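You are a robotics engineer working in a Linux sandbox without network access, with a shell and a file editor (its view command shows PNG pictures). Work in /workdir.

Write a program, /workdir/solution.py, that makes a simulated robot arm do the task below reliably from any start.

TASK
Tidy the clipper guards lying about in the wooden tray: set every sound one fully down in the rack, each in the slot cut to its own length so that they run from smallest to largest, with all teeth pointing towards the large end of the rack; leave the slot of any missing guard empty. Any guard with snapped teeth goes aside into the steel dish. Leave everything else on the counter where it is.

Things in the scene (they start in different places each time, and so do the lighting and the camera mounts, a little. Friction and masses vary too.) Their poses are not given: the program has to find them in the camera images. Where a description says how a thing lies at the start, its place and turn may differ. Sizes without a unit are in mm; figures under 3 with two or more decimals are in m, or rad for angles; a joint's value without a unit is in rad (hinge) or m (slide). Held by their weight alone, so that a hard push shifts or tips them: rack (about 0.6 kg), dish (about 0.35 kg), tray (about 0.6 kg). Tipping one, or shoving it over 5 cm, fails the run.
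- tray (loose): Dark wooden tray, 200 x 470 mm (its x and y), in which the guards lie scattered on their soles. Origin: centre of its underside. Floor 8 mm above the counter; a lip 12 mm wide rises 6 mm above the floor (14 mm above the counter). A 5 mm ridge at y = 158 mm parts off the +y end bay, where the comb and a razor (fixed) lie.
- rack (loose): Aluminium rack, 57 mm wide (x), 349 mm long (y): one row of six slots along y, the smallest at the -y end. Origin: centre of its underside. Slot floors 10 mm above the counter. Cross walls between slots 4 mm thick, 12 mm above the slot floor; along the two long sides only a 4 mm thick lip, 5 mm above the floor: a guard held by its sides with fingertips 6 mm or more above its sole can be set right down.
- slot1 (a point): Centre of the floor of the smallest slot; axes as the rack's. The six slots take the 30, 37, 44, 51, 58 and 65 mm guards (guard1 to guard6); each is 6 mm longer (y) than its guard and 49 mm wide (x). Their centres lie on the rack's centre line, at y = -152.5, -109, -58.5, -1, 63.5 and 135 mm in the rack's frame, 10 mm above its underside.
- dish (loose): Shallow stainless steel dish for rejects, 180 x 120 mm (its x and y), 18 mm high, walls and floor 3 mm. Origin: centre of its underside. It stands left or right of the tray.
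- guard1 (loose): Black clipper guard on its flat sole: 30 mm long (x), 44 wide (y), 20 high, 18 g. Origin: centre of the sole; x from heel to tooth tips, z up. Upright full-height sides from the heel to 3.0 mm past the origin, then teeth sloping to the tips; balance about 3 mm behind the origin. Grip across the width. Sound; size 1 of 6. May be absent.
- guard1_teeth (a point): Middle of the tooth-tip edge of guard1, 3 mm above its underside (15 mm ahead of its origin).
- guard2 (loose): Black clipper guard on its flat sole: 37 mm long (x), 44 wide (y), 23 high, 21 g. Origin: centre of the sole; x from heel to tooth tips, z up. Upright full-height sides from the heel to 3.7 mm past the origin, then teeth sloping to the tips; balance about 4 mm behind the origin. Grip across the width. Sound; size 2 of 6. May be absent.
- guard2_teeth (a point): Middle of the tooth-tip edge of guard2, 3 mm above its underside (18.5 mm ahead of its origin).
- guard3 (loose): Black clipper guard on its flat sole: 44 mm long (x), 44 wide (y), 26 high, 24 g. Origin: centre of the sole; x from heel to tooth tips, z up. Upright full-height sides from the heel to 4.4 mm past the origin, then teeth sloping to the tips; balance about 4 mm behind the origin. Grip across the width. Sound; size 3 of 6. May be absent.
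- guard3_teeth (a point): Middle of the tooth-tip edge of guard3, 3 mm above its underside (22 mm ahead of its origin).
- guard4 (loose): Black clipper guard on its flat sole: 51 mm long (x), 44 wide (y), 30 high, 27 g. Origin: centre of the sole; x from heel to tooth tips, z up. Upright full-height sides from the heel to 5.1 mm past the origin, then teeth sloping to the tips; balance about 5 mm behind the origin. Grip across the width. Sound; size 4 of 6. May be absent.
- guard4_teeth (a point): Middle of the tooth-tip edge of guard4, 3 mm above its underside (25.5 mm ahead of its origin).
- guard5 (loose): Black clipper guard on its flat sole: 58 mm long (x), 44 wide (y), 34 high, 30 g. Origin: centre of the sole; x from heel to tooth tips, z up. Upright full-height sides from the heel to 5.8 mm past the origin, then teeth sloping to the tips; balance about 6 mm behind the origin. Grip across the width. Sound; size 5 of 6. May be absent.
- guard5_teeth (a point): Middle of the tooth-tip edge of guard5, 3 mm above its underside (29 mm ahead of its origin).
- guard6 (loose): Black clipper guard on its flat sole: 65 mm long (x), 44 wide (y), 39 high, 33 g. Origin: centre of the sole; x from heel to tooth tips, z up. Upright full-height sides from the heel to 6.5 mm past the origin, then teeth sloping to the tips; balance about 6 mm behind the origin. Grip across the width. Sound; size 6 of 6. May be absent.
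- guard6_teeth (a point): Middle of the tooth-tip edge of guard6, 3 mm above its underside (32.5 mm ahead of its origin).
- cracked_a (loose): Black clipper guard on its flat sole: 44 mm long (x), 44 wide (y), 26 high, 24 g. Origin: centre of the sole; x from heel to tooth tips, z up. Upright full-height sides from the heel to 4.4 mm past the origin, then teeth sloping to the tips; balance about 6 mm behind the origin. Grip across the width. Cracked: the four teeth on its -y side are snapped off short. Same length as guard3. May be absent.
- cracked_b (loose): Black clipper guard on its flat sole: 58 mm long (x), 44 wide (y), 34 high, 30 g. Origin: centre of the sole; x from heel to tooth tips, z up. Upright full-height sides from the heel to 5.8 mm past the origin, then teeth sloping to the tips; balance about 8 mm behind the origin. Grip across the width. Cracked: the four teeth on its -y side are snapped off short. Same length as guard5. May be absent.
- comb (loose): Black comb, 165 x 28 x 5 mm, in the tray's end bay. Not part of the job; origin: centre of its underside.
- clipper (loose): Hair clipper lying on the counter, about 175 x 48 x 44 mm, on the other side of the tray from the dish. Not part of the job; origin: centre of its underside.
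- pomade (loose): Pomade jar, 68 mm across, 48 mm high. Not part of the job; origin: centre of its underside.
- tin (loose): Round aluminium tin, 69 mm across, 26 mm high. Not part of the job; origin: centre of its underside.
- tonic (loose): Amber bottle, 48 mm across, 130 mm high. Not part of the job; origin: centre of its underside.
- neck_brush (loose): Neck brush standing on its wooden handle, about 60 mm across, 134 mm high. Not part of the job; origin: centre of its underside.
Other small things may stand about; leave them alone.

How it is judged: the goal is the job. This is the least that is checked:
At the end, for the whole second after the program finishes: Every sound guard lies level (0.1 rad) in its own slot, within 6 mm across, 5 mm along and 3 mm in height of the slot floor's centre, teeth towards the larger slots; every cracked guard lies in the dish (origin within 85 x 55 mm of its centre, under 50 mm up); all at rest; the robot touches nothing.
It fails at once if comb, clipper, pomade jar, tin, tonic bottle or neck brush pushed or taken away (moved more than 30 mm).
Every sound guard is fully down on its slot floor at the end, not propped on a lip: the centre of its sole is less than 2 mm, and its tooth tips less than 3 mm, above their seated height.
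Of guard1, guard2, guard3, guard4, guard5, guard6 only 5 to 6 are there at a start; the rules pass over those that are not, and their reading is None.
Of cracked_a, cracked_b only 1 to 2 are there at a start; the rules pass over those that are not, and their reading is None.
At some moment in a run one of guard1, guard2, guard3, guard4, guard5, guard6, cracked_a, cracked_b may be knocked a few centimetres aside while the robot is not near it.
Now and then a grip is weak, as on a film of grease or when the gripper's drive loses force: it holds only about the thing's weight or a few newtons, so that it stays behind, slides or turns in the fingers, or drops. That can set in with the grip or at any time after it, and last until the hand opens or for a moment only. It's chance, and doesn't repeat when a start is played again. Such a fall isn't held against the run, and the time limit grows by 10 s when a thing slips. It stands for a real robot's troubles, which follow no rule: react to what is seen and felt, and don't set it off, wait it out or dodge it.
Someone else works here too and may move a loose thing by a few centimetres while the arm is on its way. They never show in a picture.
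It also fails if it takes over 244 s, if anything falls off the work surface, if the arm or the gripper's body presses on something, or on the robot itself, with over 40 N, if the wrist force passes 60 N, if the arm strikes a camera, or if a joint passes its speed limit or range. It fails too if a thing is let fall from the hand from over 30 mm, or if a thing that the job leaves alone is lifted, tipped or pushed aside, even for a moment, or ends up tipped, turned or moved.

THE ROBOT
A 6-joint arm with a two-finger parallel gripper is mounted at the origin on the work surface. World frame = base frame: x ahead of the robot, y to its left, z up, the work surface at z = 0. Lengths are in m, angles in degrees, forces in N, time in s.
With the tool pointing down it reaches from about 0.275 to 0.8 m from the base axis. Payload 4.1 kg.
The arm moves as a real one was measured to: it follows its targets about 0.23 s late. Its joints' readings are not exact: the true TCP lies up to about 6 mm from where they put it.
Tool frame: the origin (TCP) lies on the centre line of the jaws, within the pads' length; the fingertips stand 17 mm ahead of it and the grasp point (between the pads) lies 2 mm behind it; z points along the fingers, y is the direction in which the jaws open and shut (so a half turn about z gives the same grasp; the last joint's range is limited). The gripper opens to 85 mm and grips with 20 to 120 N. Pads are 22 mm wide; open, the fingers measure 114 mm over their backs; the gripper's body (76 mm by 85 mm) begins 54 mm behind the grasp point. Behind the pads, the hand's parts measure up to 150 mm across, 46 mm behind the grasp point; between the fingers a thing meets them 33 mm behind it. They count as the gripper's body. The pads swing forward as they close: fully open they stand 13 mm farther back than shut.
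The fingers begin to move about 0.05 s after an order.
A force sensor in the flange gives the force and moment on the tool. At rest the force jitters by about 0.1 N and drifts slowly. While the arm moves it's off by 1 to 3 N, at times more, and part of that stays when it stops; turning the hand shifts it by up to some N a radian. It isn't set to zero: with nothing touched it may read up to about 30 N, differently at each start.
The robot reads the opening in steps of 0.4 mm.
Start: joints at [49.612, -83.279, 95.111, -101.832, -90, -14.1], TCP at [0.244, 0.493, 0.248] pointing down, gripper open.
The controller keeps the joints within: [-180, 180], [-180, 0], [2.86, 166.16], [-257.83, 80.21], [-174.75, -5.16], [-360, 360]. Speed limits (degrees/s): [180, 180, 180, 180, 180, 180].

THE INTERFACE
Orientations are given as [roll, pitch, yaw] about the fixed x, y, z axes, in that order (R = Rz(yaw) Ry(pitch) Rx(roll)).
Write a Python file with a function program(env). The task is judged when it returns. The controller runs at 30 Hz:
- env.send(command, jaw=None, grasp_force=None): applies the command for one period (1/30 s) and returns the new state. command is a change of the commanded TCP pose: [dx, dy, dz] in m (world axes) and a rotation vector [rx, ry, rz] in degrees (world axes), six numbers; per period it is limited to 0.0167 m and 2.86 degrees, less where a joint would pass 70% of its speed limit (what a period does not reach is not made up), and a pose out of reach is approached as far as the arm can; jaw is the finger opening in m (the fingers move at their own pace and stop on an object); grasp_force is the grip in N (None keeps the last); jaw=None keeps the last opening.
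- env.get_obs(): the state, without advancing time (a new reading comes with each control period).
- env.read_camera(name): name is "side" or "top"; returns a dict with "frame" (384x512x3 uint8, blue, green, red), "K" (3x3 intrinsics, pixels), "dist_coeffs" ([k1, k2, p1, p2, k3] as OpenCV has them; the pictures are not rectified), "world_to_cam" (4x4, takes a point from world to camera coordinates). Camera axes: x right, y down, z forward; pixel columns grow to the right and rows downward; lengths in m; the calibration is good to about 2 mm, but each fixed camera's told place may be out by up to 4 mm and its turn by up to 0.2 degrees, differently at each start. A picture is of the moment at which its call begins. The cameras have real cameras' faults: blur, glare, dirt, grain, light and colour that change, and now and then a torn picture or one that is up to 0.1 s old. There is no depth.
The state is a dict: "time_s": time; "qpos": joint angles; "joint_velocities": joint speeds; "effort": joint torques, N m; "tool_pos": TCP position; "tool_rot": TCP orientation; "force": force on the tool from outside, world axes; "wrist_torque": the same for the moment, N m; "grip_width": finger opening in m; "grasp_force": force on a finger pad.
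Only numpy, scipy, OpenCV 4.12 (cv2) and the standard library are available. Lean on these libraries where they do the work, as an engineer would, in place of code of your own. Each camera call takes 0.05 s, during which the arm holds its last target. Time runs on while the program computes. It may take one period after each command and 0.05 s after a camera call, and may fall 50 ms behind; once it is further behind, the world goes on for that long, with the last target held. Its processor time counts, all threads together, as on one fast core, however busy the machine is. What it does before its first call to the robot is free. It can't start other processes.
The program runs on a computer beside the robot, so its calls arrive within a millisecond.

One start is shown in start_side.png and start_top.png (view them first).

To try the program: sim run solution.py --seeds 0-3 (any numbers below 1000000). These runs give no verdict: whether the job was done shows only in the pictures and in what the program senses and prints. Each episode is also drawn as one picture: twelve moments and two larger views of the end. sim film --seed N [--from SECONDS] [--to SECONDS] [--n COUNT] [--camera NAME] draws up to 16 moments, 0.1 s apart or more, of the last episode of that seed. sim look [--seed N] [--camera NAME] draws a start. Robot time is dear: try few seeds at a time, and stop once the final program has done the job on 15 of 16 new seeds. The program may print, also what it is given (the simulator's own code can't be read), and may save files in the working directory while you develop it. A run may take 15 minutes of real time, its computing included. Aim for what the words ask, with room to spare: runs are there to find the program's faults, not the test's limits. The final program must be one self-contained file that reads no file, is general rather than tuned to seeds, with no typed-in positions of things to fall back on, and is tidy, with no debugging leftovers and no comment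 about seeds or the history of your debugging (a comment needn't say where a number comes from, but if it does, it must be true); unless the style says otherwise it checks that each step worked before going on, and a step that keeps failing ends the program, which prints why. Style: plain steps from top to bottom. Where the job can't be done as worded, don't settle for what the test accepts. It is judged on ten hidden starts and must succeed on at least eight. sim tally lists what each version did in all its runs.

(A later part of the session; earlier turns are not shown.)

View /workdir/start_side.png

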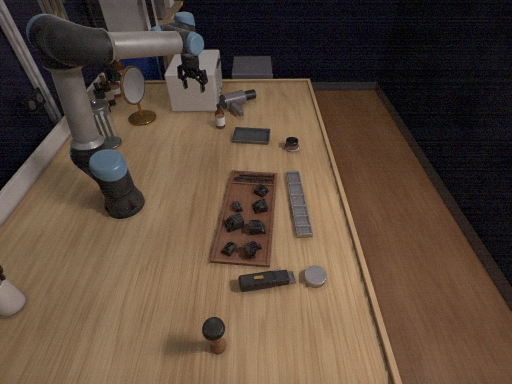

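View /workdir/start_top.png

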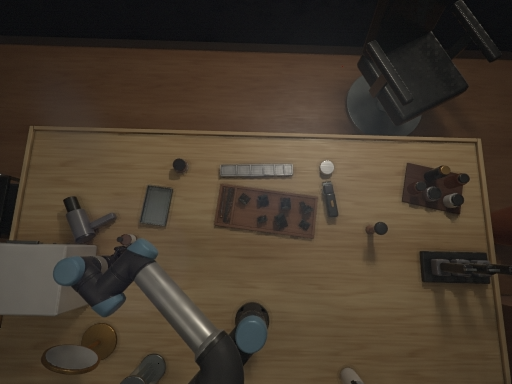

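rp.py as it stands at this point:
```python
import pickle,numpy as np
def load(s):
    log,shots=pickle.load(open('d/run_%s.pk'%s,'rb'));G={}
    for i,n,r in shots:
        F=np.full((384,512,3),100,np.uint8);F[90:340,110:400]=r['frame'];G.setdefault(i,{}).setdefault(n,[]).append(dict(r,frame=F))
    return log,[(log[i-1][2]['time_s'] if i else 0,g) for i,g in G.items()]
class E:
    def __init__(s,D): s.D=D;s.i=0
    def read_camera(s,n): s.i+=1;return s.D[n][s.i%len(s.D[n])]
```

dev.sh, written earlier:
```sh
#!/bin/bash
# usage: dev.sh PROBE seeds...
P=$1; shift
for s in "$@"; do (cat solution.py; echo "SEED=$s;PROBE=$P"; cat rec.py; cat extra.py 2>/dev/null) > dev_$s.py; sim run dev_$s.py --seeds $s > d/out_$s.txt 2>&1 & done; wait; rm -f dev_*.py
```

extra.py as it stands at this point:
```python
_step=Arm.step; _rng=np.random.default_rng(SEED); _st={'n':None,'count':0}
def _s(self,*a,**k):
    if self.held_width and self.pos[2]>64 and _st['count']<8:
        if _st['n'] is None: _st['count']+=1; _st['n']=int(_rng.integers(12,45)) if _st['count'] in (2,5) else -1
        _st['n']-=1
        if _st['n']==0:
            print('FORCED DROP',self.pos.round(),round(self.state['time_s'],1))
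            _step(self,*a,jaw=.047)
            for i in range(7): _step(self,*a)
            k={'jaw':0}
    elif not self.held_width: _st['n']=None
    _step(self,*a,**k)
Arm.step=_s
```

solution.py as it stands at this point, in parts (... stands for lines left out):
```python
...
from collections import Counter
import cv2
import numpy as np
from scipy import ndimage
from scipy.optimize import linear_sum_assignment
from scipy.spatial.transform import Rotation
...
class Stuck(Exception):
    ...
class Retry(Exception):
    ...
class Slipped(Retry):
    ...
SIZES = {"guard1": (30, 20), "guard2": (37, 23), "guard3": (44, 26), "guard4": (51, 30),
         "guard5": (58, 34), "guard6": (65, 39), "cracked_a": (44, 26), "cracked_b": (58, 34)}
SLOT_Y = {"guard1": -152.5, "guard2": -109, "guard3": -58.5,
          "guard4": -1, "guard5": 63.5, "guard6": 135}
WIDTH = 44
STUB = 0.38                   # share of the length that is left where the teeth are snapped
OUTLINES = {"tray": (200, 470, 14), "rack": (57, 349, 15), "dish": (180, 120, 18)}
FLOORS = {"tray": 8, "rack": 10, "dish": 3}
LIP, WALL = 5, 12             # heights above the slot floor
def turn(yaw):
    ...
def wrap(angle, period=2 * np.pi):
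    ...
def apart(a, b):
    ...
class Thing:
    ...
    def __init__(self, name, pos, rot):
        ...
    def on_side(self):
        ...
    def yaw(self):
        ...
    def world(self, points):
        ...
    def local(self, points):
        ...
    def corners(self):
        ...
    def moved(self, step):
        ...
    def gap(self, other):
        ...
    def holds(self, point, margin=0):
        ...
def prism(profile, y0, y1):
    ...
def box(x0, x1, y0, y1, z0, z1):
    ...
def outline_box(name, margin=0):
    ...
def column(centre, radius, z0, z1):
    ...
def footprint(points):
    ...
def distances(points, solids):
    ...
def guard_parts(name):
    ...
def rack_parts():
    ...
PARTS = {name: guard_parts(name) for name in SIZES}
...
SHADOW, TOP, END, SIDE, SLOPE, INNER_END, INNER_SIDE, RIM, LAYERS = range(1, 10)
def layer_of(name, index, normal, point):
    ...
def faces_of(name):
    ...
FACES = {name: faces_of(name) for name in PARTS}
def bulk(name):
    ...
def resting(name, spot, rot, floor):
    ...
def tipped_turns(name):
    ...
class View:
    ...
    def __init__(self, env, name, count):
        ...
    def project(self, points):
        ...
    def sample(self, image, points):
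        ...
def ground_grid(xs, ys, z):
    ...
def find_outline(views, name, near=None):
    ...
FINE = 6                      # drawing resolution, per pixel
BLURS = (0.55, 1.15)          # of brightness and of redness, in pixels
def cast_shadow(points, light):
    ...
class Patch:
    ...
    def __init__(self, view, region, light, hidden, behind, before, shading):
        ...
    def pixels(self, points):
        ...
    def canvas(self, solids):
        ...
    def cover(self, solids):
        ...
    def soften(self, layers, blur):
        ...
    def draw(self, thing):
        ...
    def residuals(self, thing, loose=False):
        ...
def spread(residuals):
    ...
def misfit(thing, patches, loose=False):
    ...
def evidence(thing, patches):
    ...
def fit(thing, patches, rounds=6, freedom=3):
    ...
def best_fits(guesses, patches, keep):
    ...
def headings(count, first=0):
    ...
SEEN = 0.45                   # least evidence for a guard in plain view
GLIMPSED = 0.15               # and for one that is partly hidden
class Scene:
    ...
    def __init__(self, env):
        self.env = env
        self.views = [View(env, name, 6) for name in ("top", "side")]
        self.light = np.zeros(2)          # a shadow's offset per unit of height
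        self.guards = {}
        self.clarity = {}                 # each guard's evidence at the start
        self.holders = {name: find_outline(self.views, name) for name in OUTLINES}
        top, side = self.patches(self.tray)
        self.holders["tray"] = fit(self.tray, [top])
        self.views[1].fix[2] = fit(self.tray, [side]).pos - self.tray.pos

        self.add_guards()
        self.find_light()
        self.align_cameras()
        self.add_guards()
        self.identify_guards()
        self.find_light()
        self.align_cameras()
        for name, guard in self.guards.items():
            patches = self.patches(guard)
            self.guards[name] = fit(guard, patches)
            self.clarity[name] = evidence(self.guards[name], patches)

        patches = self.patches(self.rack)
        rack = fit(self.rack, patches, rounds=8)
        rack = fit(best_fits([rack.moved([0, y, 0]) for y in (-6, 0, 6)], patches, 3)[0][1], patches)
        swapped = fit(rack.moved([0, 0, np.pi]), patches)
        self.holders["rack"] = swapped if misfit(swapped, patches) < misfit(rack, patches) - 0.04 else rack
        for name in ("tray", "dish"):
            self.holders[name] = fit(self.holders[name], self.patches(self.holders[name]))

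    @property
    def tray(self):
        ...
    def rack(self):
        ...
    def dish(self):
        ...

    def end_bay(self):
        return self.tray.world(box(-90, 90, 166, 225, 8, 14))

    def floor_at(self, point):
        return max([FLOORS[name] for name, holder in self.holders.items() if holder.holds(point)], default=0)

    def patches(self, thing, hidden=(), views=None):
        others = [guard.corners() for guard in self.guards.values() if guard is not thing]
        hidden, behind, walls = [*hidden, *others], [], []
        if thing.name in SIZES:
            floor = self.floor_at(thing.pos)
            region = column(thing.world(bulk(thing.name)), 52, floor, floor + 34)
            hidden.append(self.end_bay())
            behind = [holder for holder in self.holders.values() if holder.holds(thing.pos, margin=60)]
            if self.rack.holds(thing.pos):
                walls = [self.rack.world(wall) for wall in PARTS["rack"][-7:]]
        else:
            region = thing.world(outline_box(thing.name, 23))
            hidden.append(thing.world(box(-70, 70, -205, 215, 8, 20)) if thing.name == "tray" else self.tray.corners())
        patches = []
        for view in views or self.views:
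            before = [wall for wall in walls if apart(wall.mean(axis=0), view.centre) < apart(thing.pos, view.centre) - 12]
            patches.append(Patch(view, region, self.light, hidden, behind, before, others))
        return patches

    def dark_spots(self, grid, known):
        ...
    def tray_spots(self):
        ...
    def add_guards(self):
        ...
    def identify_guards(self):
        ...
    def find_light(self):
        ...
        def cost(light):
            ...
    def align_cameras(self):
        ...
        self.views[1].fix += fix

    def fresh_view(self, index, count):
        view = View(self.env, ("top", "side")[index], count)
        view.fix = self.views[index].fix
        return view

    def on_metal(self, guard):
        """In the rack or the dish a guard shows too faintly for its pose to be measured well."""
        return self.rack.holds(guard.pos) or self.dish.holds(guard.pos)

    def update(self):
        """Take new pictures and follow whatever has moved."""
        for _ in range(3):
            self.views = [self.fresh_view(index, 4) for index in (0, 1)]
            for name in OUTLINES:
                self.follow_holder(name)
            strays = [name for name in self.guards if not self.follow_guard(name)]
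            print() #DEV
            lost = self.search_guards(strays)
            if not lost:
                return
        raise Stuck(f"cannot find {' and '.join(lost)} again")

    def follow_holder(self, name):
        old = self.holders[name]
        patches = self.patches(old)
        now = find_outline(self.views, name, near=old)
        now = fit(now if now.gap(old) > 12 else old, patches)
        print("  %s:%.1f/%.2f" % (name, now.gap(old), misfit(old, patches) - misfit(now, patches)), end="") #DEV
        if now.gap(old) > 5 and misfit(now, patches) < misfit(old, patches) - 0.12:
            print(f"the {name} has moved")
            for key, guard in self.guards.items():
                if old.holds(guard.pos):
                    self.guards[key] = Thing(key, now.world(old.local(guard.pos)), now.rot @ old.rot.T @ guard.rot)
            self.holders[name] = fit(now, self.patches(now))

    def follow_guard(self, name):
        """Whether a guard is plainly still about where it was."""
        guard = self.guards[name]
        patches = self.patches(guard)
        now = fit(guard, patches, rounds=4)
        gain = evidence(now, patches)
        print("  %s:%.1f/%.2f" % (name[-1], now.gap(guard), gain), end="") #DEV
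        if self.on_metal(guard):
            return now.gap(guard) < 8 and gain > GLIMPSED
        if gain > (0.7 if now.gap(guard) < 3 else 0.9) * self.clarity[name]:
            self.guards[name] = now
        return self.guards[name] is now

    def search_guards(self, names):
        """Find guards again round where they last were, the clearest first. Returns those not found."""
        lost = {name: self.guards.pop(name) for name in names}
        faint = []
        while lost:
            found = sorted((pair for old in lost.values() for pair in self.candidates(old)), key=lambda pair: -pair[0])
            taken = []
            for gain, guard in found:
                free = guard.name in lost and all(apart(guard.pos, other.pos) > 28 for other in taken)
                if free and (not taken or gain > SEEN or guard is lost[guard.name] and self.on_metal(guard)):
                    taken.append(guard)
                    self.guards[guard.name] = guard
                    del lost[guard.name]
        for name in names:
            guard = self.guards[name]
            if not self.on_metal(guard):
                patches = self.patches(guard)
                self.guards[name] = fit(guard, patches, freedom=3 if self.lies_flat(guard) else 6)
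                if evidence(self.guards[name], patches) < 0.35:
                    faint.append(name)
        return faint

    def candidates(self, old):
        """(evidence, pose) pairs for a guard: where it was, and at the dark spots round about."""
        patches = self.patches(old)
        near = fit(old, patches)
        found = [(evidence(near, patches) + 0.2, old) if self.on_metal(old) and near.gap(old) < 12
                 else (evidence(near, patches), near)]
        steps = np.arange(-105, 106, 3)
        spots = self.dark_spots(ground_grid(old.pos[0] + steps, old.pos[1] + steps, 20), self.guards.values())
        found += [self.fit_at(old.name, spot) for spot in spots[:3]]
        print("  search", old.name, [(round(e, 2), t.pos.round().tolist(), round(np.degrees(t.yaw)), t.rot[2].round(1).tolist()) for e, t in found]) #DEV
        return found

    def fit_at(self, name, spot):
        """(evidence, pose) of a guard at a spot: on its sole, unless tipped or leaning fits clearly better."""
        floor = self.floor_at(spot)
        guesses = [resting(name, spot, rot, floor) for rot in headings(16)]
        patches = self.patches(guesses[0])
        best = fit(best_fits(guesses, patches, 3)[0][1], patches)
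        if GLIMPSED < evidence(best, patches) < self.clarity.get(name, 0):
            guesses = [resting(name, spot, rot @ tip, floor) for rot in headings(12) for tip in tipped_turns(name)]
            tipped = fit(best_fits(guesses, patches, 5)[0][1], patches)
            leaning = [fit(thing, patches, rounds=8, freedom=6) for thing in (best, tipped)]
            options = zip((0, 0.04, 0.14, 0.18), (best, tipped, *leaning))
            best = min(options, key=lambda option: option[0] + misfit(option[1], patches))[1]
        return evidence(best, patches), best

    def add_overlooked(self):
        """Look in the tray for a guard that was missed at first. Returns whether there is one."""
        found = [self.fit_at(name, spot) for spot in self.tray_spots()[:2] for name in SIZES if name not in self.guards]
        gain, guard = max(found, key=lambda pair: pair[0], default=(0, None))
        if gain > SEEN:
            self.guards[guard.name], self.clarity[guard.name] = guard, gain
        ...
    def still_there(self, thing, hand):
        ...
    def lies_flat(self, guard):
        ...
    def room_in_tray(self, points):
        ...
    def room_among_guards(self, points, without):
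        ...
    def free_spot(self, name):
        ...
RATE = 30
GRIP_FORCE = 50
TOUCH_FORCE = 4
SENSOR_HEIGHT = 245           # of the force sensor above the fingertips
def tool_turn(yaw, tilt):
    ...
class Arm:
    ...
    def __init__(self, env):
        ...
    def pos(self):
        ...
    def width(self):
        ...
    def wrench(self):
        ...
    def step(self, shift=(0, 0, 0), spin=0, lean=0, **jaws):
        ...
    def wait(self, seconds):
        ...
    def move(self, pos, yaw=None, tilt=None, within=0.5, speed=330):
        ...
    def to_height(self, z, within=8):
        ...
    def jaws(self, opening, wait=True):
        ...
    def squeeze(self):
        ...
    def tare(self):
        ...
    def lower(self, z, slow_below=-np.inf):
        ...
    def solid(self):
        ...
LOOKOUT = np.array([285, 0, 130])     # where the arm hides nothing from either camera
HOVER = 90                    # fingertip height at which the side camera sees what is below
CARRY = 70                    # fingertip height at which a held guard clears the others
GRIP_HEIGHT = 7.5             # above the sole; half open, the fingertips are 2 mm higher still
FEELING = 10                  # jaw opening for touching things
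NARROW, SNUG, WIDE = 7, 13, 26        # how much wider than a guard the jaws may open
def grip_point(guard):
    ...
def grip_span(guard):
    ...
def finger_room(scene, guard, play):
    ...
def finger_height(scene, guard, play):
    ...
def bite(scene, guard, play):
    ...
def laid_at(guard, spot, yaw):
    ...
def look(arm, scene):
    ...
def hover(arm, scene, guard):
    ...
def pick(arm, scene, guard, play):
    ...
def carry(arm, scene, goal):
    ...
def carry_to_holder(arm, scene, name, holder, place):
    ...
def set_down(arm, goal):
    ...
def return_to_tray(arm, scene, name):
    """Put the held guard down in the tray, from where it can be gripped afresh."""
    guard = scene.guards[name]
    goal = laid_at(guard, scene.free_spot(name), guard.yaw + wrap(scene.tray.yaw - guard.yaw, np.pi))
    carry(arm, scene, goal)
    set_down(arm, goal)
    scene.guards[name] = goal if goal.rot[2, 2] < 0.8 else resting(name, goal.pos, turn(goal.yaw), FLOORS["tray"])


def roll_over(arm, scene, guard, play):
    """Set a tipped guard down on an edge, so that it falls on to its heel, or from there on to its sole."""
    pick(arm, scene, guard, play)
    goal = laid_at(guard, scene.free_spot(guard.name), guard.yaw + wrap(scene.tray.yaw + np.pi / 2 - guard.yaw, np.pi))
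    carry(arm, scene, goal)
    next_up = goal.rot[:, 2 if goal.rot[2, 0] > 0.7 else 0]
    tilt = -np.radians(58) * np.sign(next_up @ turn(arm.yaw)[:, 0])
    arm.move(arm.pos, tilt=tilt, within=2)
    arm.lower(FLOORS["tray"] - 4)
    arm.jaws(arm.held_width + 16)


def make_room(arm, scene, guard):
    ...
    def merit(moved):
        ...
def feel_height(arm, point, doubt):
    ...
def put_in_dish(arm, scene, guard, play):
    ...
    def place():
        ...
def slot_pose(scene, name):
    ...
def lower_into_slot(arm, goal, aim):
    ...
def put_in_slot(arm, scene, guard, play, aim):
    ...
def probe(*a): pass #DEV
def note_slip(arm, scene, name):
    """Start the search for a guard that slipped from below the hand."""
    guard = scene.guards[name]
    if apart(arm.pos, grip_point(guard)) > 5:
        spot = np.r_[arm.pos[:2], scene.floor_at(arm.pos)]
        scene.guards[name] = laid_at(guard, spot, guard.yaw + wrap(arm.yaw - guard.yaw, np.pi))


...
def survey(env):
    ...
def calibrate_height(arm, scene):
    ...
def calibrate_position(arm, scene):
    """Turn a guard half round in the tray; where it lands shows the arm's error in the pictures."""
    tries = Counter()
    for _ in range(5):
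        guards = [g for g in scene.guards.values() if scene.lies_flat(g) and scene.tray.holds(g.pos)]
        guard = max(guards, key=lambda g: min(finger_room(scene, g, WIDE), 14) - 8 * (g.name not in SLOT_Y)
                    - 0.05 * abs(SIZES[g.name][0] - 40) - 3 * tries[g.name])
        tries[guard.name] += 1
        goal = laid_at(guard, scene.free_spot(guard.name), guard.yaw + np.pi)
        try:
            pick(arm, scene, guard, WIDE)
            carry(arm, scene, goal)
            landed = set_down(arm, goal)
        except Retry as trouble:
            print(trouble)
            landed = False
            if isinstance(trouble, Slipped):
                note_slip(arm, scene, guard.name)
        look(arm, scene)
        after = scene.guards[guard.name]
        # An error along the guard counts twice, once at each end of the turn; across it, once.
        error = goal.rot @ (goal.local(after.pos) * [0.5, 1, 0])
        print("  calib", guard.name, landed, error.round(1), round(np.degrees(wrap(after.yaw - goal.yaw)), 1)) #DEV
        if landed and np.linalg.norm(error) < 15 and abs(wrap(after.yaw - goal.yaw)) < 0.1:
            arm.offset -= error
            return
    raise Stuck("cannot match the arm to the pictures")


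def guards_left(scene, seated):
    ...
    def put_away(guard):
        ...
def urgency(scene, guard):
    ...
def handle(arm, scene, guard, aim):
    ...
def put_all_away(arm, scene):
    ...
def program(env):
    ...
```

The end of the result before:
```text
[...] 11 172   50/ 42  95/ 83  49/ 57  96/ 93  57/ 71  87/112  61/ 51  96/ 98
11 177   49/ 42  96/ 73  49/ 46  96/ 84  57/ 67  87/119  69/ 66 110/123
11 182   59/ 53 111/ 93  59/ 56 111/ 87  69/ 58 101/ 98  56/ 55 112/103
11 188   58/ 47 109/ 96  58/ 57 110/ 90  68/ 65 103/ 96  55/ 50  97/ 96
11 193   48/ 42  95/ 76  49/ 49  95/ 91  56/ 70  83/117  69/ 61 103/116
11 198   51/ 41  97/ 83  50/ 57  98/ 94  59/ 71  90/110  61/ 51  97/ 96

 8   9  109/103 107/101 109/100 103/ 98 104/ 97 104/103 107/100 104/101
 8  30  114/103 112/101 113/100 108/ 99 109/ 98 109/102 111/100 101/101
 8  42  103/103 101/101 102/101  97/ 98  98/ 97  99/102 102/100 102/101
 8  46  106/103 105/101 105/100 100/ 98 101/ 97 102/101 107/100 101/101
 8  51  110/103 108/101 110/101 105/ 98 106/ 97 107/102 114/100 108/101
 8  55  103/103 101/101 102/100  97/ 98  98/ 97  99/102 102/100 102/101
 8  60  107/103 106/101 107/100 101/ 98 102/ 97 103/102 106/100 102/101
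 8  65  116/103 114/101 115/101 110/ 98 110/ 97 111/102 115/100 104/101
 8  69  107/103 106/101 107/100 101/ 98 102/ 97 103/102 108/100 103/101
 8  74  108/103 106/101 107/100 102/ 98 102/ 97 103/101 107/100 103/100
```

```bash
cd /workdir; python3 - <<'E'
s=open('solution.py').read()
s=s.replace('''            self.holders[name] = fit(self.holders[name], self.patches(self.holders[name]))
''','''            self.holders[name] = fit(self.holders[name], self.patches(self.holders[name]))
        self.first_views, self.first_holders = self.views, dict(self.holders)
''')
a=s.index("    def on_metal(");b=s.index("    def follow_holder")
s=s[:a]+'''    def on_metal(self, guard):
        """In the rack or the dish a guard's pose cannot be measured well; its darkness can."""
        return self.rack.holds(guard.pos) or self.dish.holds(guard.pos)

    def brightness(self, guard):
        """Of a guard's place in the rack or the dish, as a share of what it was when empty."""
        holder = "rack" if self.rack.holds(guard.pos) else "dish"
        length, height = SIZES[guard.name]
        along = length * np.linspace(-0.35, 0.3 if guard.name in SLOT_Y else -0.15, 4)
        points = guard.world(ground_grid(along, np.linspace(-15, 15, 4), 0.4 * height))
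        first_points = self.first_holders[holder].world(self.holders[holder].local(points))
        counter = ground_grid(np.arange(400, 760, 15), np.arange(-450, 450, 15), 0)
        shares = []
        for view, first in zip(self.views, self.first_views):
            exposure = np.median(view.sample(view.channels, counter)[..., 0] / first.sample(first.channels, counter)[..., 0])
            share = view.sample(view.channels, points)[..., 0] / first.sample(first.channels, first_points)[..., 0]
            shares.append(np.percentile(share, 75) / exposure)
        return np.mean(shares)

    def update(self):
        """Take new pictures and follow whatever has moved."""
        for _ in range(3):
            self.views = [self.fresh_view(index, 4) for index in (0, 1)]
            for name in OUTLINES:
                self.follow_holder(name)
            strays = [name for name in self.guards if name in self.dropped or not self.follow_guard(name)]
            print() #DEV
            self.search_guards(strays)
            lost = [name for name in strays if self.belief(self.guards[name]) < 0.4]
            if not lost:
                self.dropped.clear()
                return
        raise Stuck(f"cannot find {' and '.join(lost)} again")

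'''+s[b:]
s=s.replace("        self.clarity = {}   ","        self.dropped = set()              # guards whose pose is no more than a hint\n        self.clarity = {}   ")
a=s.index("    def follow_guard(");b=s.index("    def fit_at(")
s=s[:a]+'''    def follow_guard(self, name):
        """Whether a guard is plainly still about where it was."""
        guard = self.guards[name]
        if self.on_metal(guard):
            print("  %s:%.2f" % (name[-1], self.brightness(guard)), end="") #DEV
            return self.brightness(guard) < 0.8
        patches = self.patches(guard)
        now = fit(guard, patches, rounds=5)
        gain = evidence(now, patches)
        print("  %s:%.1f/%.2f" % (name[-1], now.gap(guard), gain), end="") #DEV
        if gain > (0.7 if now.gap(guard) < 3 else 0.9) * self.clarity[name]:
            self.guards[name] = now
        return self.guards[name] is now

    def belief(self, guard):
        """About 1 for a pose that is as clearly right as the guard's first one was."""
        if not self.on_metal(guard):
            return evidence(guard, self.patches(guard)) / self.clarity[guard.name]
        return np.interp(self.brightness(guard), [0.7, 0.9, 1], [0.5, 0.4, 0]) + evidence(guard, self.patches(guard)) / 2

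    def search_guards(self, names):
        """Find guards again. Touching guards can be taken for each other, so two orders are tried."""
        olds = sorted((self.guards[name] for name in names), key=lambda guard: SIZES[guard.name], reverse=True)
        outcomes = []
        for order in (olds, olds[::-1])[:len(olds)]:
            for old in order:
                del self.guards[old.name]
            for thorough in (False, True):
                for old in order:
                    self.relocate(old, thorough)
            beliefs = [self.belief(self.guards[name]) for name in names]
            print("  search", [(n, round(b, 2), g.pos.round().tolist(), round(np.degrees(g.yaw)), g.rot[2].round(1).tolist()) for n, b in zip(names, beliefs) for g in [self.guards[n]]]) #DEV
            outcomes.append((sum(beliefs), dict(self.guards)))
            if min(beliefs) > 0.8:
                break
        if outcomes:
            self.guards = max(outcomes, key=lambda outcome: outcome[0])[1]

    def relocate(self, old, thorough):
        """Look for a guard as if it had slid from its old pose; if thorough, also at any dark spot near it."""
        name = old.name
        found = [self.refined(self.guards.pop(name))] if name in self.guards else []
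        if not found or self.belief(found[0]) < 0.85:
            steps = [np.zeros(2)] + [radius * rot[:2, 0] for radius in (14, 28, 42, 56) for rot in headings(radius // 3 + 3)]
            spot = old.world(bulk(name))
            slid = [resting(name, spot[:2] + step, turn(spin) @ old.rot, self.floor_at(spot + [*step, 0]))
                    for step in steps for spin in (-0.35, 0, 0.35)]
            wide = self.patches(old, radius=95)
            found += [self.refined(thing) for _, thing in best_fits(slid, wide, 3)]
            if self.on_metal(old):
                found.append(old)
        if thorough and max(map(self.belief, found)) < 0.85:
            steps = np.arange(-105, 106, 3)
            spots = self.dark_spots(ground_grid(old.pos[0] + steps, old.pos[1] + steps, 20), self.guards.values())
            found += [self.fit_at(name, spot)[1] for spot in spots[:3]]
        settled = self.on_metal(old) and name not in self.dropped
        self.guards[name] = max(found, key=lambda guard: self.belief(guard) + 0.15 * (settled and guard is old))

    def refined(self, guard):
        return fit(guard, self.patches(guard))

'''+s[b:]
s=s.replace("def patches(self, thing, hidden=(), views=None):","def patches(self, thing, hidden=(), views=None, radius=52):").replace("bulk(thing.name)), 52,","bulk(thing.name)), radius,").replace("holder.holds(thing.pos, margin=60)","holder.holds(thing.pos, margin=radius + 8)")
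s=s.replace("if guard is not thing]","if guard is not thing]")
s=s.replace('''    guard = scene.guards[name]
    if apart(arm.pos, grip_point(guard)) > 5:''','''    guard = scene.guards[name]
    scene.dropped.add(name)
    if apart(arm.pos, grip_point(guard)) > 5:''')
s=s.replace('''    arm.lower(FLOORS["tray"] - 4)
''','''    arm.lower(FLOORS["tray"] - 4)
    scene.dropped.add(guard.name)
''')
s=s.replace('''    tries = Counter()
    for _ in range(5):''','''    tries, errors = Counter(), []
    for _ in range(6):''')
s=s.replace('''        if landed and np.linalg.norm(error) < 15 and abs(wrap(after.yaw - goal.yaw)) < 0.1:
            arm.offset -= error
            return
''','''        if np.linalg.norm(error) < 15 and abs(wrap(after.yaw - goal.yaw)) < 0.1:
            # A guard that was not felt to land may have slid, so a second result has to bear it out.
            if landed or any(apart(error, earlier) < 2 for earlier in errors):
                arm.offset -= error
                return
            errors.append(error)
''')
open('solution.py','w').write(s)
E
cat > t8.py <<'E'
import solution
from solution import *
from rp import *
import io,contextlib,copy,time
from multiprocessing import Pool
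# replay a knock: guards handled by the robot are re-seeded by hand
def run(a):
  s,looks=a;o=io.StringIO()
  with contextlib.redirect_stdout(o):
    log,G=load(s);L=[(t,g) for t,g in G if 'top' in g]
    S=Scene(E(L[0][1]));print('SEED',s)
    for k,flip,gone in looks:
        for n in gone: S.guards[n]=slot_pose(S,n)
        for n,sp in flip.items(): g=S.guards[n];S.guards[n]=laid_at(g,S.free_spot(n) if sp is None else np.array(sp),g.yaw+np.pi)
        S.env=E(L[k][1]);t=time.process_time()
        try: S.update()
        except Stuck as e: print(e)
        print('cpu',round(time.process_time()-t,1))
  return o.getvalue()
J=[(11,[(1,{'guard3':None},[]),(2,{},[])]),(8,[(1,{},[]),(2,{'guard2':None},[]),(3,{},['guard5'])]),(6,[(1,{'guard2':None},[])]),(3,[(1,{},[]),(2,{'guard3':None},[])]),(0,[(1,{'guard1':[537,-76,8]},[]),(2,{},['guard6'])]),(2,[(1,{},[]),(2,{'guard1':[448,-243,8]},[]),(3,{},['guard5'])])]
for o in Pool(4).map(run,J): print(o)
E
export OMP_NUM_THREADS=1 OPENBLAS_NUM_THREADS=1; python3 t8.py
```

```text
SEED 11
  tray:3.8/0.02  rack:1.1/0.02  dish:0.4/0.01  5:0.2/0.98  4:0.3/0.86  2:11.1/0.25  6:24.2/0.28  b:0.4/0.90  a:0.2/1.05  3:4.8/0.86  1:1.0/1.20
  search [('guard2', 0.87, [539.0, 57.0, 8.0], 152, [0.0, 0.0, 1.0]), ('guard6', 1.0, [490.0, 79.0, 8.0], 152, [0.0, 0.0, 1.0]), ('guard3', 0.74, [418.0, -206.0, 8.0], -154, [0.0, 0.0, 1.0])]
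  search [('guard2', 0.87, [539.0, 56.0, 8.0], 152, [0.0, 0.0, 1.0]), ('guard6', 1.0, [490.0, 79.0, 8.0], 152, [0.0, 0.0, 1.0]), ('guard3', 0.74, [418.0, -206.0, 8.0], -154, [0.0, 0.0, 1.0])]
cpu 12.6
  tray:2.6/0.01  rack:0.9/0.01  dish:0.3/0.00  5:0.2/0.93  4:0.5/0.82  b:0.5/0.89  a:0.3/1.07  1:15.7/1.23  6:0.4/0.86  3:0.2/0.85  2:0.2/0.80
cpu 1.1

SEED 8
  tray:1.7/0.00  rack:16.1/0.82the rack has moved
  dish:0.1/0.00  6:0.2/1.28  5:0.1/1.25  3:0.2/1.45  b:0.2/1.14  a:0.1/1.20  4:0.4/1.05  1:0.2/1.52  2:0.3/1.26
cpu 1.3
  tray:2.7/0.01  rack:0.7/0.03  dish:0.1/0.00  6:15.1/0.46  5:0.2/1.12  3:0.6/1.43  b:0.1/1.15  a:17.3/0.12  4:0.5/1.06  1:0.2/1.39  2:3.8/1.42
  search [('guard6', 0.8, [556.0, -51.0, 8.0], -153, [0.0, 0.0, 1.0]), ('cracked_a', 0.93, [568.0, -100.0, 8.0], -169, [0.0, 0.0, 1.0])]
  search [('guard6', 0.8, [556.0, -51.0, 8.0], -153, [0.0, 0.0, 1.0]), ('cracked_a', 0.92, [568.0, -100.0, 8.0], -169, [0.0, 0.0, 1.0])]
cpu 10.4
  tray:2.3/0.00  rack:0.6/0.00  dish:0.2/0.00  5:0.97  3:0.2/1.53  b:0.2/1.14  4:0.4/1.07  1:0.1/1.50  2:0.1/1.43  6:0.9/1.09  a:0.2/1.15
  search [('guard5', 0.71, [644.0, 98.0, 0.0], 90, [0.0, 0.0, 1.0])]
cpu 4.7

SEED 6
  tray:0.3/0.00  rack:0.8/0.03  dish:0.5/0.00  6:9.3/0.26  5:0.4/0.84  3:0.7/1.01  4:0.4/0.84  2:16.3/0.64  a:0.3/1.06
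  search [('guard6', 0.78, [509.0, -195.0, 8.0], 158, [0.0, 0.0, 1.0]), ('guard2', 1.09, [483.0, -243.0, 8.0], -10, [0.0, 0.0, 1.0])]
  search [('guard6', 0.78, [509.0, -195.0, 8.0], 158, [0.0, 0.0, 1.0]), ('guard2', 1.09, [483.0, -243.0, 8.0], -10, [0.0, 0.0, 1.0])]
cpu 11.4

SEED 3
  tray:0.3/0.00  rack:24.5/0.91the rack has moved
  dish:0.1/-0.00  4:0.2/1.07  3:0.3/1.22  5:0.0/0.90  a:0.1/1.28  6:0.2/0.82  1:0.5/1.42  b:0.6/1.09
cpu 2.7
  tray:0.2/0.00  rack:0.3/0.00  dish:0.1/-0.00  4:1.2/0.99  3:4.4/1.29  5:0.1/0.89  a:0.1/1.27  6:4.3/0.43  1:0.3/1.40  b:20.1/0.36
  search [('guard6', 0.92, [447.0, 81.0, 8.0], -162, [0.0, 0.0, 1.0]), ('cracked_b', 0.86, [514.0, 95.0, 8.0], -6, [0.0, 0.0, 1.0])]
cpu 4.7

SEED 0
  tray:1.6/0.00  rack:0.1/-0.00  dish:0.2/0.00  6:1.0/0.89  5:0.2/1.02  b:1.0/0.99  4:0.3/1.03  3:0.9/1.19  2:0.3/1.11  1:2.9/1.22  a:2.0/1.00
cpu 1.6
  tray:2.1/0.01  rack:0.7/0.00  dish:0.2/0.00  6:0.63  5:0.3/1.04  b:0.3/1.00  4:1.1/0.83  3:5.2/0.33  2:22.2/0.23  1:0.9/1.17  a:0.1/0.96
  search [('guard3', 0.93, [462.0, 132.0, 8.0], 3, [0.0, 0.0, 1.0]), ('guard2', 0.99, [508.0, 126.0, 8.0], -167, [0.0, 0.0, 1.0])]
cpu 4.1

SEED 2
  tray:0.2/-0.00  rack:19.4/1.01the rack has moved
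  dish:0.2/0.00  4:0.3/0.98  5:0.2/0.96  3:0.2/1.08  a:0.2/1.12  2:0.4/1.11  1:0.1/1.36
cpu 1.2
  tray:0.2/-0.00  rack:0.4/0.01  dish:0.2/0.00  4:0.1/1.00  5:0.5/0.94  3:0.4/1.07  a:0.5/1.15  2:0.6/1.12  1:2.9/1.34
cpu 1.0
  tray:0.5/0.00  rack:0.2/0.01  dish:0.3/0.00  4:0.7/0.99  5:0.38  3:1.1/0.94  a:13.5/0.15  2:0.6/1.12  1:1.0/0.92
  search [('cracked_a', 1.11, [489.0, -176.0, 8.0], -159, [0.0, 0.0, 1.0]), ('guard1', 0.95, [448.0, -243.0, 8.0], 158, [0.0, 0.0, 1.0])]
cpu 4.7
```

```bash
cd /workdir; python3 - <<'E'
s=open('solution.py').read()
s=s.replace("if min(beliefs) > 0.8:","if min(beliefs) > 0.7:").replace("self.belief(found[0]) < 0.85","self.belief(found[0]) < 0.8").replace("max(map(self.belief, found)) < 0.85","max(map(self.belief, found)) < 0.8")
open('solution.py','w').write(s)
E
cat > extra.py <<'E'
_carry=carry; _st={'count':0}
def carry(arm,scene,goal):
    if scene.rack.holds(goal.pos):
        _st['count']+=1
        if _st['count'] in (1,3):
            g=scene.guards[goal.name]; loc=scene.tray.local(g.pos)
            p=scene.tray.world([100+(6 if _st['count']==1 else 14),loc[1],75]); arm.move(p,arm.yaw+wrap(goal.yaw-g.yaw)*(1 if _st['count']==1 else .1),within=3)
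            print('FORCED DROP'); arm.step(jaw=.05); arm.wait(.3); arm.step(jaw=0); arm.wait(1)
    _carry(arm,scene,goal)
E
./dev.sh 0 2 11 12; cat d/out_{2,11,12}.txt | grep -vE "^      (still|tray|dish)" | cut -c1-320
```

```text
seed 2: ran (234.57 s, 13.83 s of it while the program computed)
  peaks (forces smoothed over 0.04 s; joint_speed as a share of its limit): {'wrist_N': 31.92, 'joint_speed': 0.5}; upsets: ['rack was moved 19 mm at 5.9 s', 'cracked_a knocked at 51.9 s']
  printed:
    found cracked_a, guard1, guard2, guard3, guard4, guard5
      floor 2.12
      grip 42.7 52.4 None
      down 0.69
      calib guard2 True [3.4 1.7 0. ] 1.5
    - guard5 29.4 29 [450. -99.   8.] [0. 0. 1.]
      grip 43.1 52.6 None
    FORCED DROP
    the guard slipped out of the fingers
      search [('guard5', 1.16, [618.0, -97.0, 21.0], -118, [0.0, 1.0, 0.0])]
    - guard5 39.2 48 [618. -97.  21.] [0. 1. 0.]
      grip 33.2 50.7 None
      down 5.79
      search [('cracked_a', 0.97, [488.0, -176.0, 8.0], -156, [0.0, 0.0, 1.0]), ('guard1', 0.94, [438.0, -194.0, 8.0], -19, [0.0, 0.0, 1.0])]
    - guard4 52.3 42 [458.  -2.   8.] [0. 0. 1.]
      grip 43.1 52.6 None
      slot 2.85 [1. 0. 0.]
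      feel -0.22
    - guard3 68.7 59 [ 512. -291.    8.] [0. 0. 1.]
      grip 42.7 52.5 None
    FORCED DROP
    the guard slipped out of the fingers
      search [('guard3', 1.29, [604.0, -304.0, 0.0], -27, [0.0, 0.0, 1.0])]
    - guard3 77.6 99 [ 604. -304.    0.] [0. 0. 1.]
      grip 42.7 53.2 None
      down None
    - guard3 90.3 25 [ 498. -271.    8.] [0. 0. 1.]
      grip 42.7 52.5 None
      slot None [1. 0. 0.]
      feel -0.22
    - guard2 106.4 16 [540. -55.   8.] [0. 0. 1.]
      grip 42.7 51.8 None
      slot 2.15 [1. 0. 0.]
      feel -0.24
    - guard1 122.8 21 [ 438. -194.    8.] [0. 0. 1.]
      grip 42.3 49.8 None
      slot 2.77 [1. 0. 0.]
      feel -0.08
    - cracked_a 138.4 5 [ 488. -175.    8.] [0. 0. 1.]
      grip 42.7 50.8 None
      down 1.73
    - guard5 152.0 99 [472. -97.  29.] [0. 1. 0.]
      grip 33.6 50.5 None
      search [('guard5', 0.93, [507.0, -107.0, 29.0], 88, [0.0, 1.0, 0.0])]
    - guard5 167.6 99 [ 507. -107.   29.] [0. 1. 0.]
      grip 33.2 49.6 None
      search [('guard5', 0.83, [507.0, -101.0, 29.0], 82, [0.0, 1.0, 0.0])]
    - guard5 182.9 99 [ 507. -101.   29.] [0. 1. 0.]
      grip 33.2 50.2 None
      search [('guard5', 0.8, [481.0, -154.0, 29.0], 54, [0.0, 1.0, 0.0])]
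    - guard5 197.9 99 [ 481. -154.   29.] [0. 1. 0.]
      grip 34.0 48.2 None
      search [('guard5', 0.83, [486.0, -162.0, 29.0], 69, [0.0, 1.0, 0.0])]
    - guard5 212.8 99 [ 486. -162.   29.] [0. 1. 0.]
    guard5 is no longer where it was
    - guard5 217.2 99 [ 486. -162.   29.] [0. 1. 0.]
      grip 33.6 49.6 None
      search [('guard5', 0.82, [490.0, -158.0, 29.0], 67, [0.0, 1.0, 0.0])]
    - guard5 231.7 99 [ 490. -158.   29.] [0. 1. 0.]
    stopped: cannot put guard5 away
    end 233.1
seed 2 drawn, picture: /workdir/pics/film_31_2.png
1 run
seed 11: ran (142.97 s, 15.55 s of it while the program computed)
  peaks (forces smoothed over 0.04 s; joint_speed as a share of its limit): {'wrist_N': 44.77, 'joint_speed': 0.54}; upsets: ['guard6 knocked at 20.9 s']
  printed:
    found cracked_a, cracked_b, guard1, guard2, guard3, guard4, guard5, guard6
      floor 1.84
      grip 42.7 52.8 None
      down 0.69
      search [('guard2', 0.89, [539.0, 56.0, 8.0], 152, [0.0, 0.0, 1.0]), ('guard6', 1.02, [490.0, 79.0, 8.0], 153, [0.0, 0.0, 1.0]), ('guard3', 0.8, [417.0, -206.0, 8.0], -155, [0.0, 0.0, 1.0])]
      calib guard3 True [-2.5  1.   0. ] 1.8
    - guard6 26.6 18 [490.  79.   8.] [0. 0. 1.]
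      grip 43.5 52.6 None
    FORCED DROP
    the guard slipped out of the fingers
      search [('guard6', 0.6, [590.0, 59.0, 21.0], -88, [0.0, 1.0, 0.0])]
    - guard6 39.6 7 [590.  59.  21.] [0. 1. 0.]
      grip 49.4 43.2 None
    no good grip on guard6
      search [('guard6', 0.6, [589.0, 58.0, 21.0], -88, [0.0, 1.0, 0.0])]
    - guard6 49.3 7 [589.  58.  21.] [0. 1. 0.]
      grip 48.6 43.6 None
    no good grip on guard6
      search [('guard6', 0.7, [595.0, 58.0, 21.0], -94, [0.0, 1.0, 0.0])]
    - guard6 58.5 12 [595.  58.  21.] [0. 1. 0.]
      grip 37.9 51.7 None
      down 14.26
      search [('guard6', 0.89, [444.0, 40.0, 29.0], -5, [0.0, 1.0, 0.0])]
    - guard5 73.5 24 [525. -28.   8.] [0. 0. 1.]
      grip 43.1 53.2 None
      slot 1.84 [1. 0. 0.]
      feel -0.06
    - cracked_b 90.4 14 [ 508. -220.    8.] [0. 0. 1.]
      grip 43.1 52.9 None
      down 6.9
    - guard4 105.0 34 [ 515. -129.    8.] [0. 0. 1.]
      grip 43.1 53.3 None
    FORCED DROP
    the guard slipped out of the fingers
      search [('guard4', 1.02, [606.0, -151.0, 0.0], 131, [0.0, 0.0, 1.0])]
    - guard4 113.2 99 [ 606. -151.    0.] [0. 0. 1.]
      grip 43.5 52.1 None
      down -0.59
    - guard4 125.4 40 [506. -85.   8.] [0. 0. 1.]
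      grip 43.5 51.1 None
      slot 13.46 [1. 0. 0.]
      contact [-12.   3.   0.] 0
      slot 1.73 [3.8 0.  0. ]
    stopped: the arm does not get to [667. 115.  46.]
    end 141.6
seed 11 drawn, picture: /workdir/pics/film_30_11.png
1 run
seed 12: ran (231.8 s, 13.23 s of it while the program computed)
  peaks (forces smoothed over 0.04 s; joint_speed as a share of its limit): {'wrist_N': 26.95, 'joint_speed': 0.55}; upsets: ['guard3 knocked at 24.4 s']
  printed:
    found cracked_b, guard1, guard2, guard3, guard4, guard5, guard6
      floor 2.07
      grip 42.7 51.3 None
      down 0.33
      search [('guard3', 0.98, [589.0, -46.0, 8.0], 10, [0.0, 0.0, 1.0])]
      calib guard2 True [-1.7  4.4  0. ] 1.5
    - guard6 25.8 25 [565. 138.   8.] [0. 0. 1.]
      grip 43.1 53.5 None
    FORCED DROP
    the guard slipped out of the fingers
      search [('guard6', 0.99, [656.0, 143.0, 21.0], -94, [0.0, 1.0, 0.0])]
    - guard6 36.5 88 [656. 143.  21.] [0. 1. 0.]
      grip 37.9 51.9 None
      down 14.37
    - guard5 49.5 24 [569.  37.   8.] [0. 0. 1.]
      grip 43.1 53.2 None
      slot 2.07 [1. 0. 0.]
      feel -0.08
    - cracked_b 65.8 25 [ 575. -138.    8.] [0. 0. 1.]
      grip 43.1 53.5 None
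    the guard slipped out of the fingers
      search [('cracked_b', 1.0, [575.0, -138.0, 8.0], 6, [0.0, 0.0, 1.0])]
    - cracked_b 73.0 26 [ 575. -138.    8.] [0. 0. 1.]
      grip 43.1 53.3 None
      down 1.46
    - guard4 88.8 28 [475. 128.   8.] [0. 0. 1.]
      grip 43.1 52.9 None
    FORCED DROP
    the guard slipped out of the fingers
      search [('guard4', 0.86, [656.0, 145.0, 0.0], -145, [0.0, 0.0, 1.0])]
    - guard4 97.5 5 [656. 145.   0.] [0. 0. 1.]
      grip 42.7 54.0 None
      down 7.03
    - guard4 109.7 30 [522.  33.   8.] [0. 0. 1.]
      grip 43.1 53.3 None
      slot 2.19 [1. 0. 0.]
      feel -0.09
    - guard3 125.5 72 [589. -46.   8.] [0. 0. 1.]
      grip 42.7 52.7 None
      slot 1.6 [1. 0. 0.]
      feel -0.12
    - guard2 140.7 9 [ 487. -125.    8.] [0. 0. 1.]
      grip 42.7 51.6 None
      slot 2.39 [1. 0. 0.]
      feel -0.12
    - guard1 156.4 99 [486. -52.   8.] [0. 0. 1.]
      grip 42.3 50.4 None
      slot 2.46 [1. 0. 0.]
      feel -0.09
    - guard6 171.0 99 [567. 145.  29.] [0. 1. 0.]
      grip 38.3 51.1 None
      search [('guard6', 0.98, [525.0, 62.0, 8.0], -90, [0.0, 0.0, 1.0])]
    - guard6 186.8 99 [525.  62.   8.] [0. 0. 1.]
      grip 38.3 45.9 None
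    no good grip on guard6
    - guard6 196.3 99 [527.  62.   8.] [0. 0. 1.]
      grip 38.3 47.7 None
    no good grip on guard6
    - guard6 204.7 99 [529.  62.   8.] [0. 0. 1.]
      grip 38.3 48.4 None
    no good grip on guard6
    - guard6 213.1 99 [531.  62.   8.] [0. 0. 1.]
      grip 38.3 48.4 None
    no good grip on guard6
    - guard6 221.4 99 [533.  61.   8.] [0. 0. 1.]
      grip 38.3 48.2 None
    no good grip on guard6
    - guard6 229.7 99 [533.  60.   8.] [0. 0. 1.]
    stopped: cannot put guard6 away
    end 230.4
seed 12 drawn, picture: /workdir/pics/film_32_12.png
1 run
```

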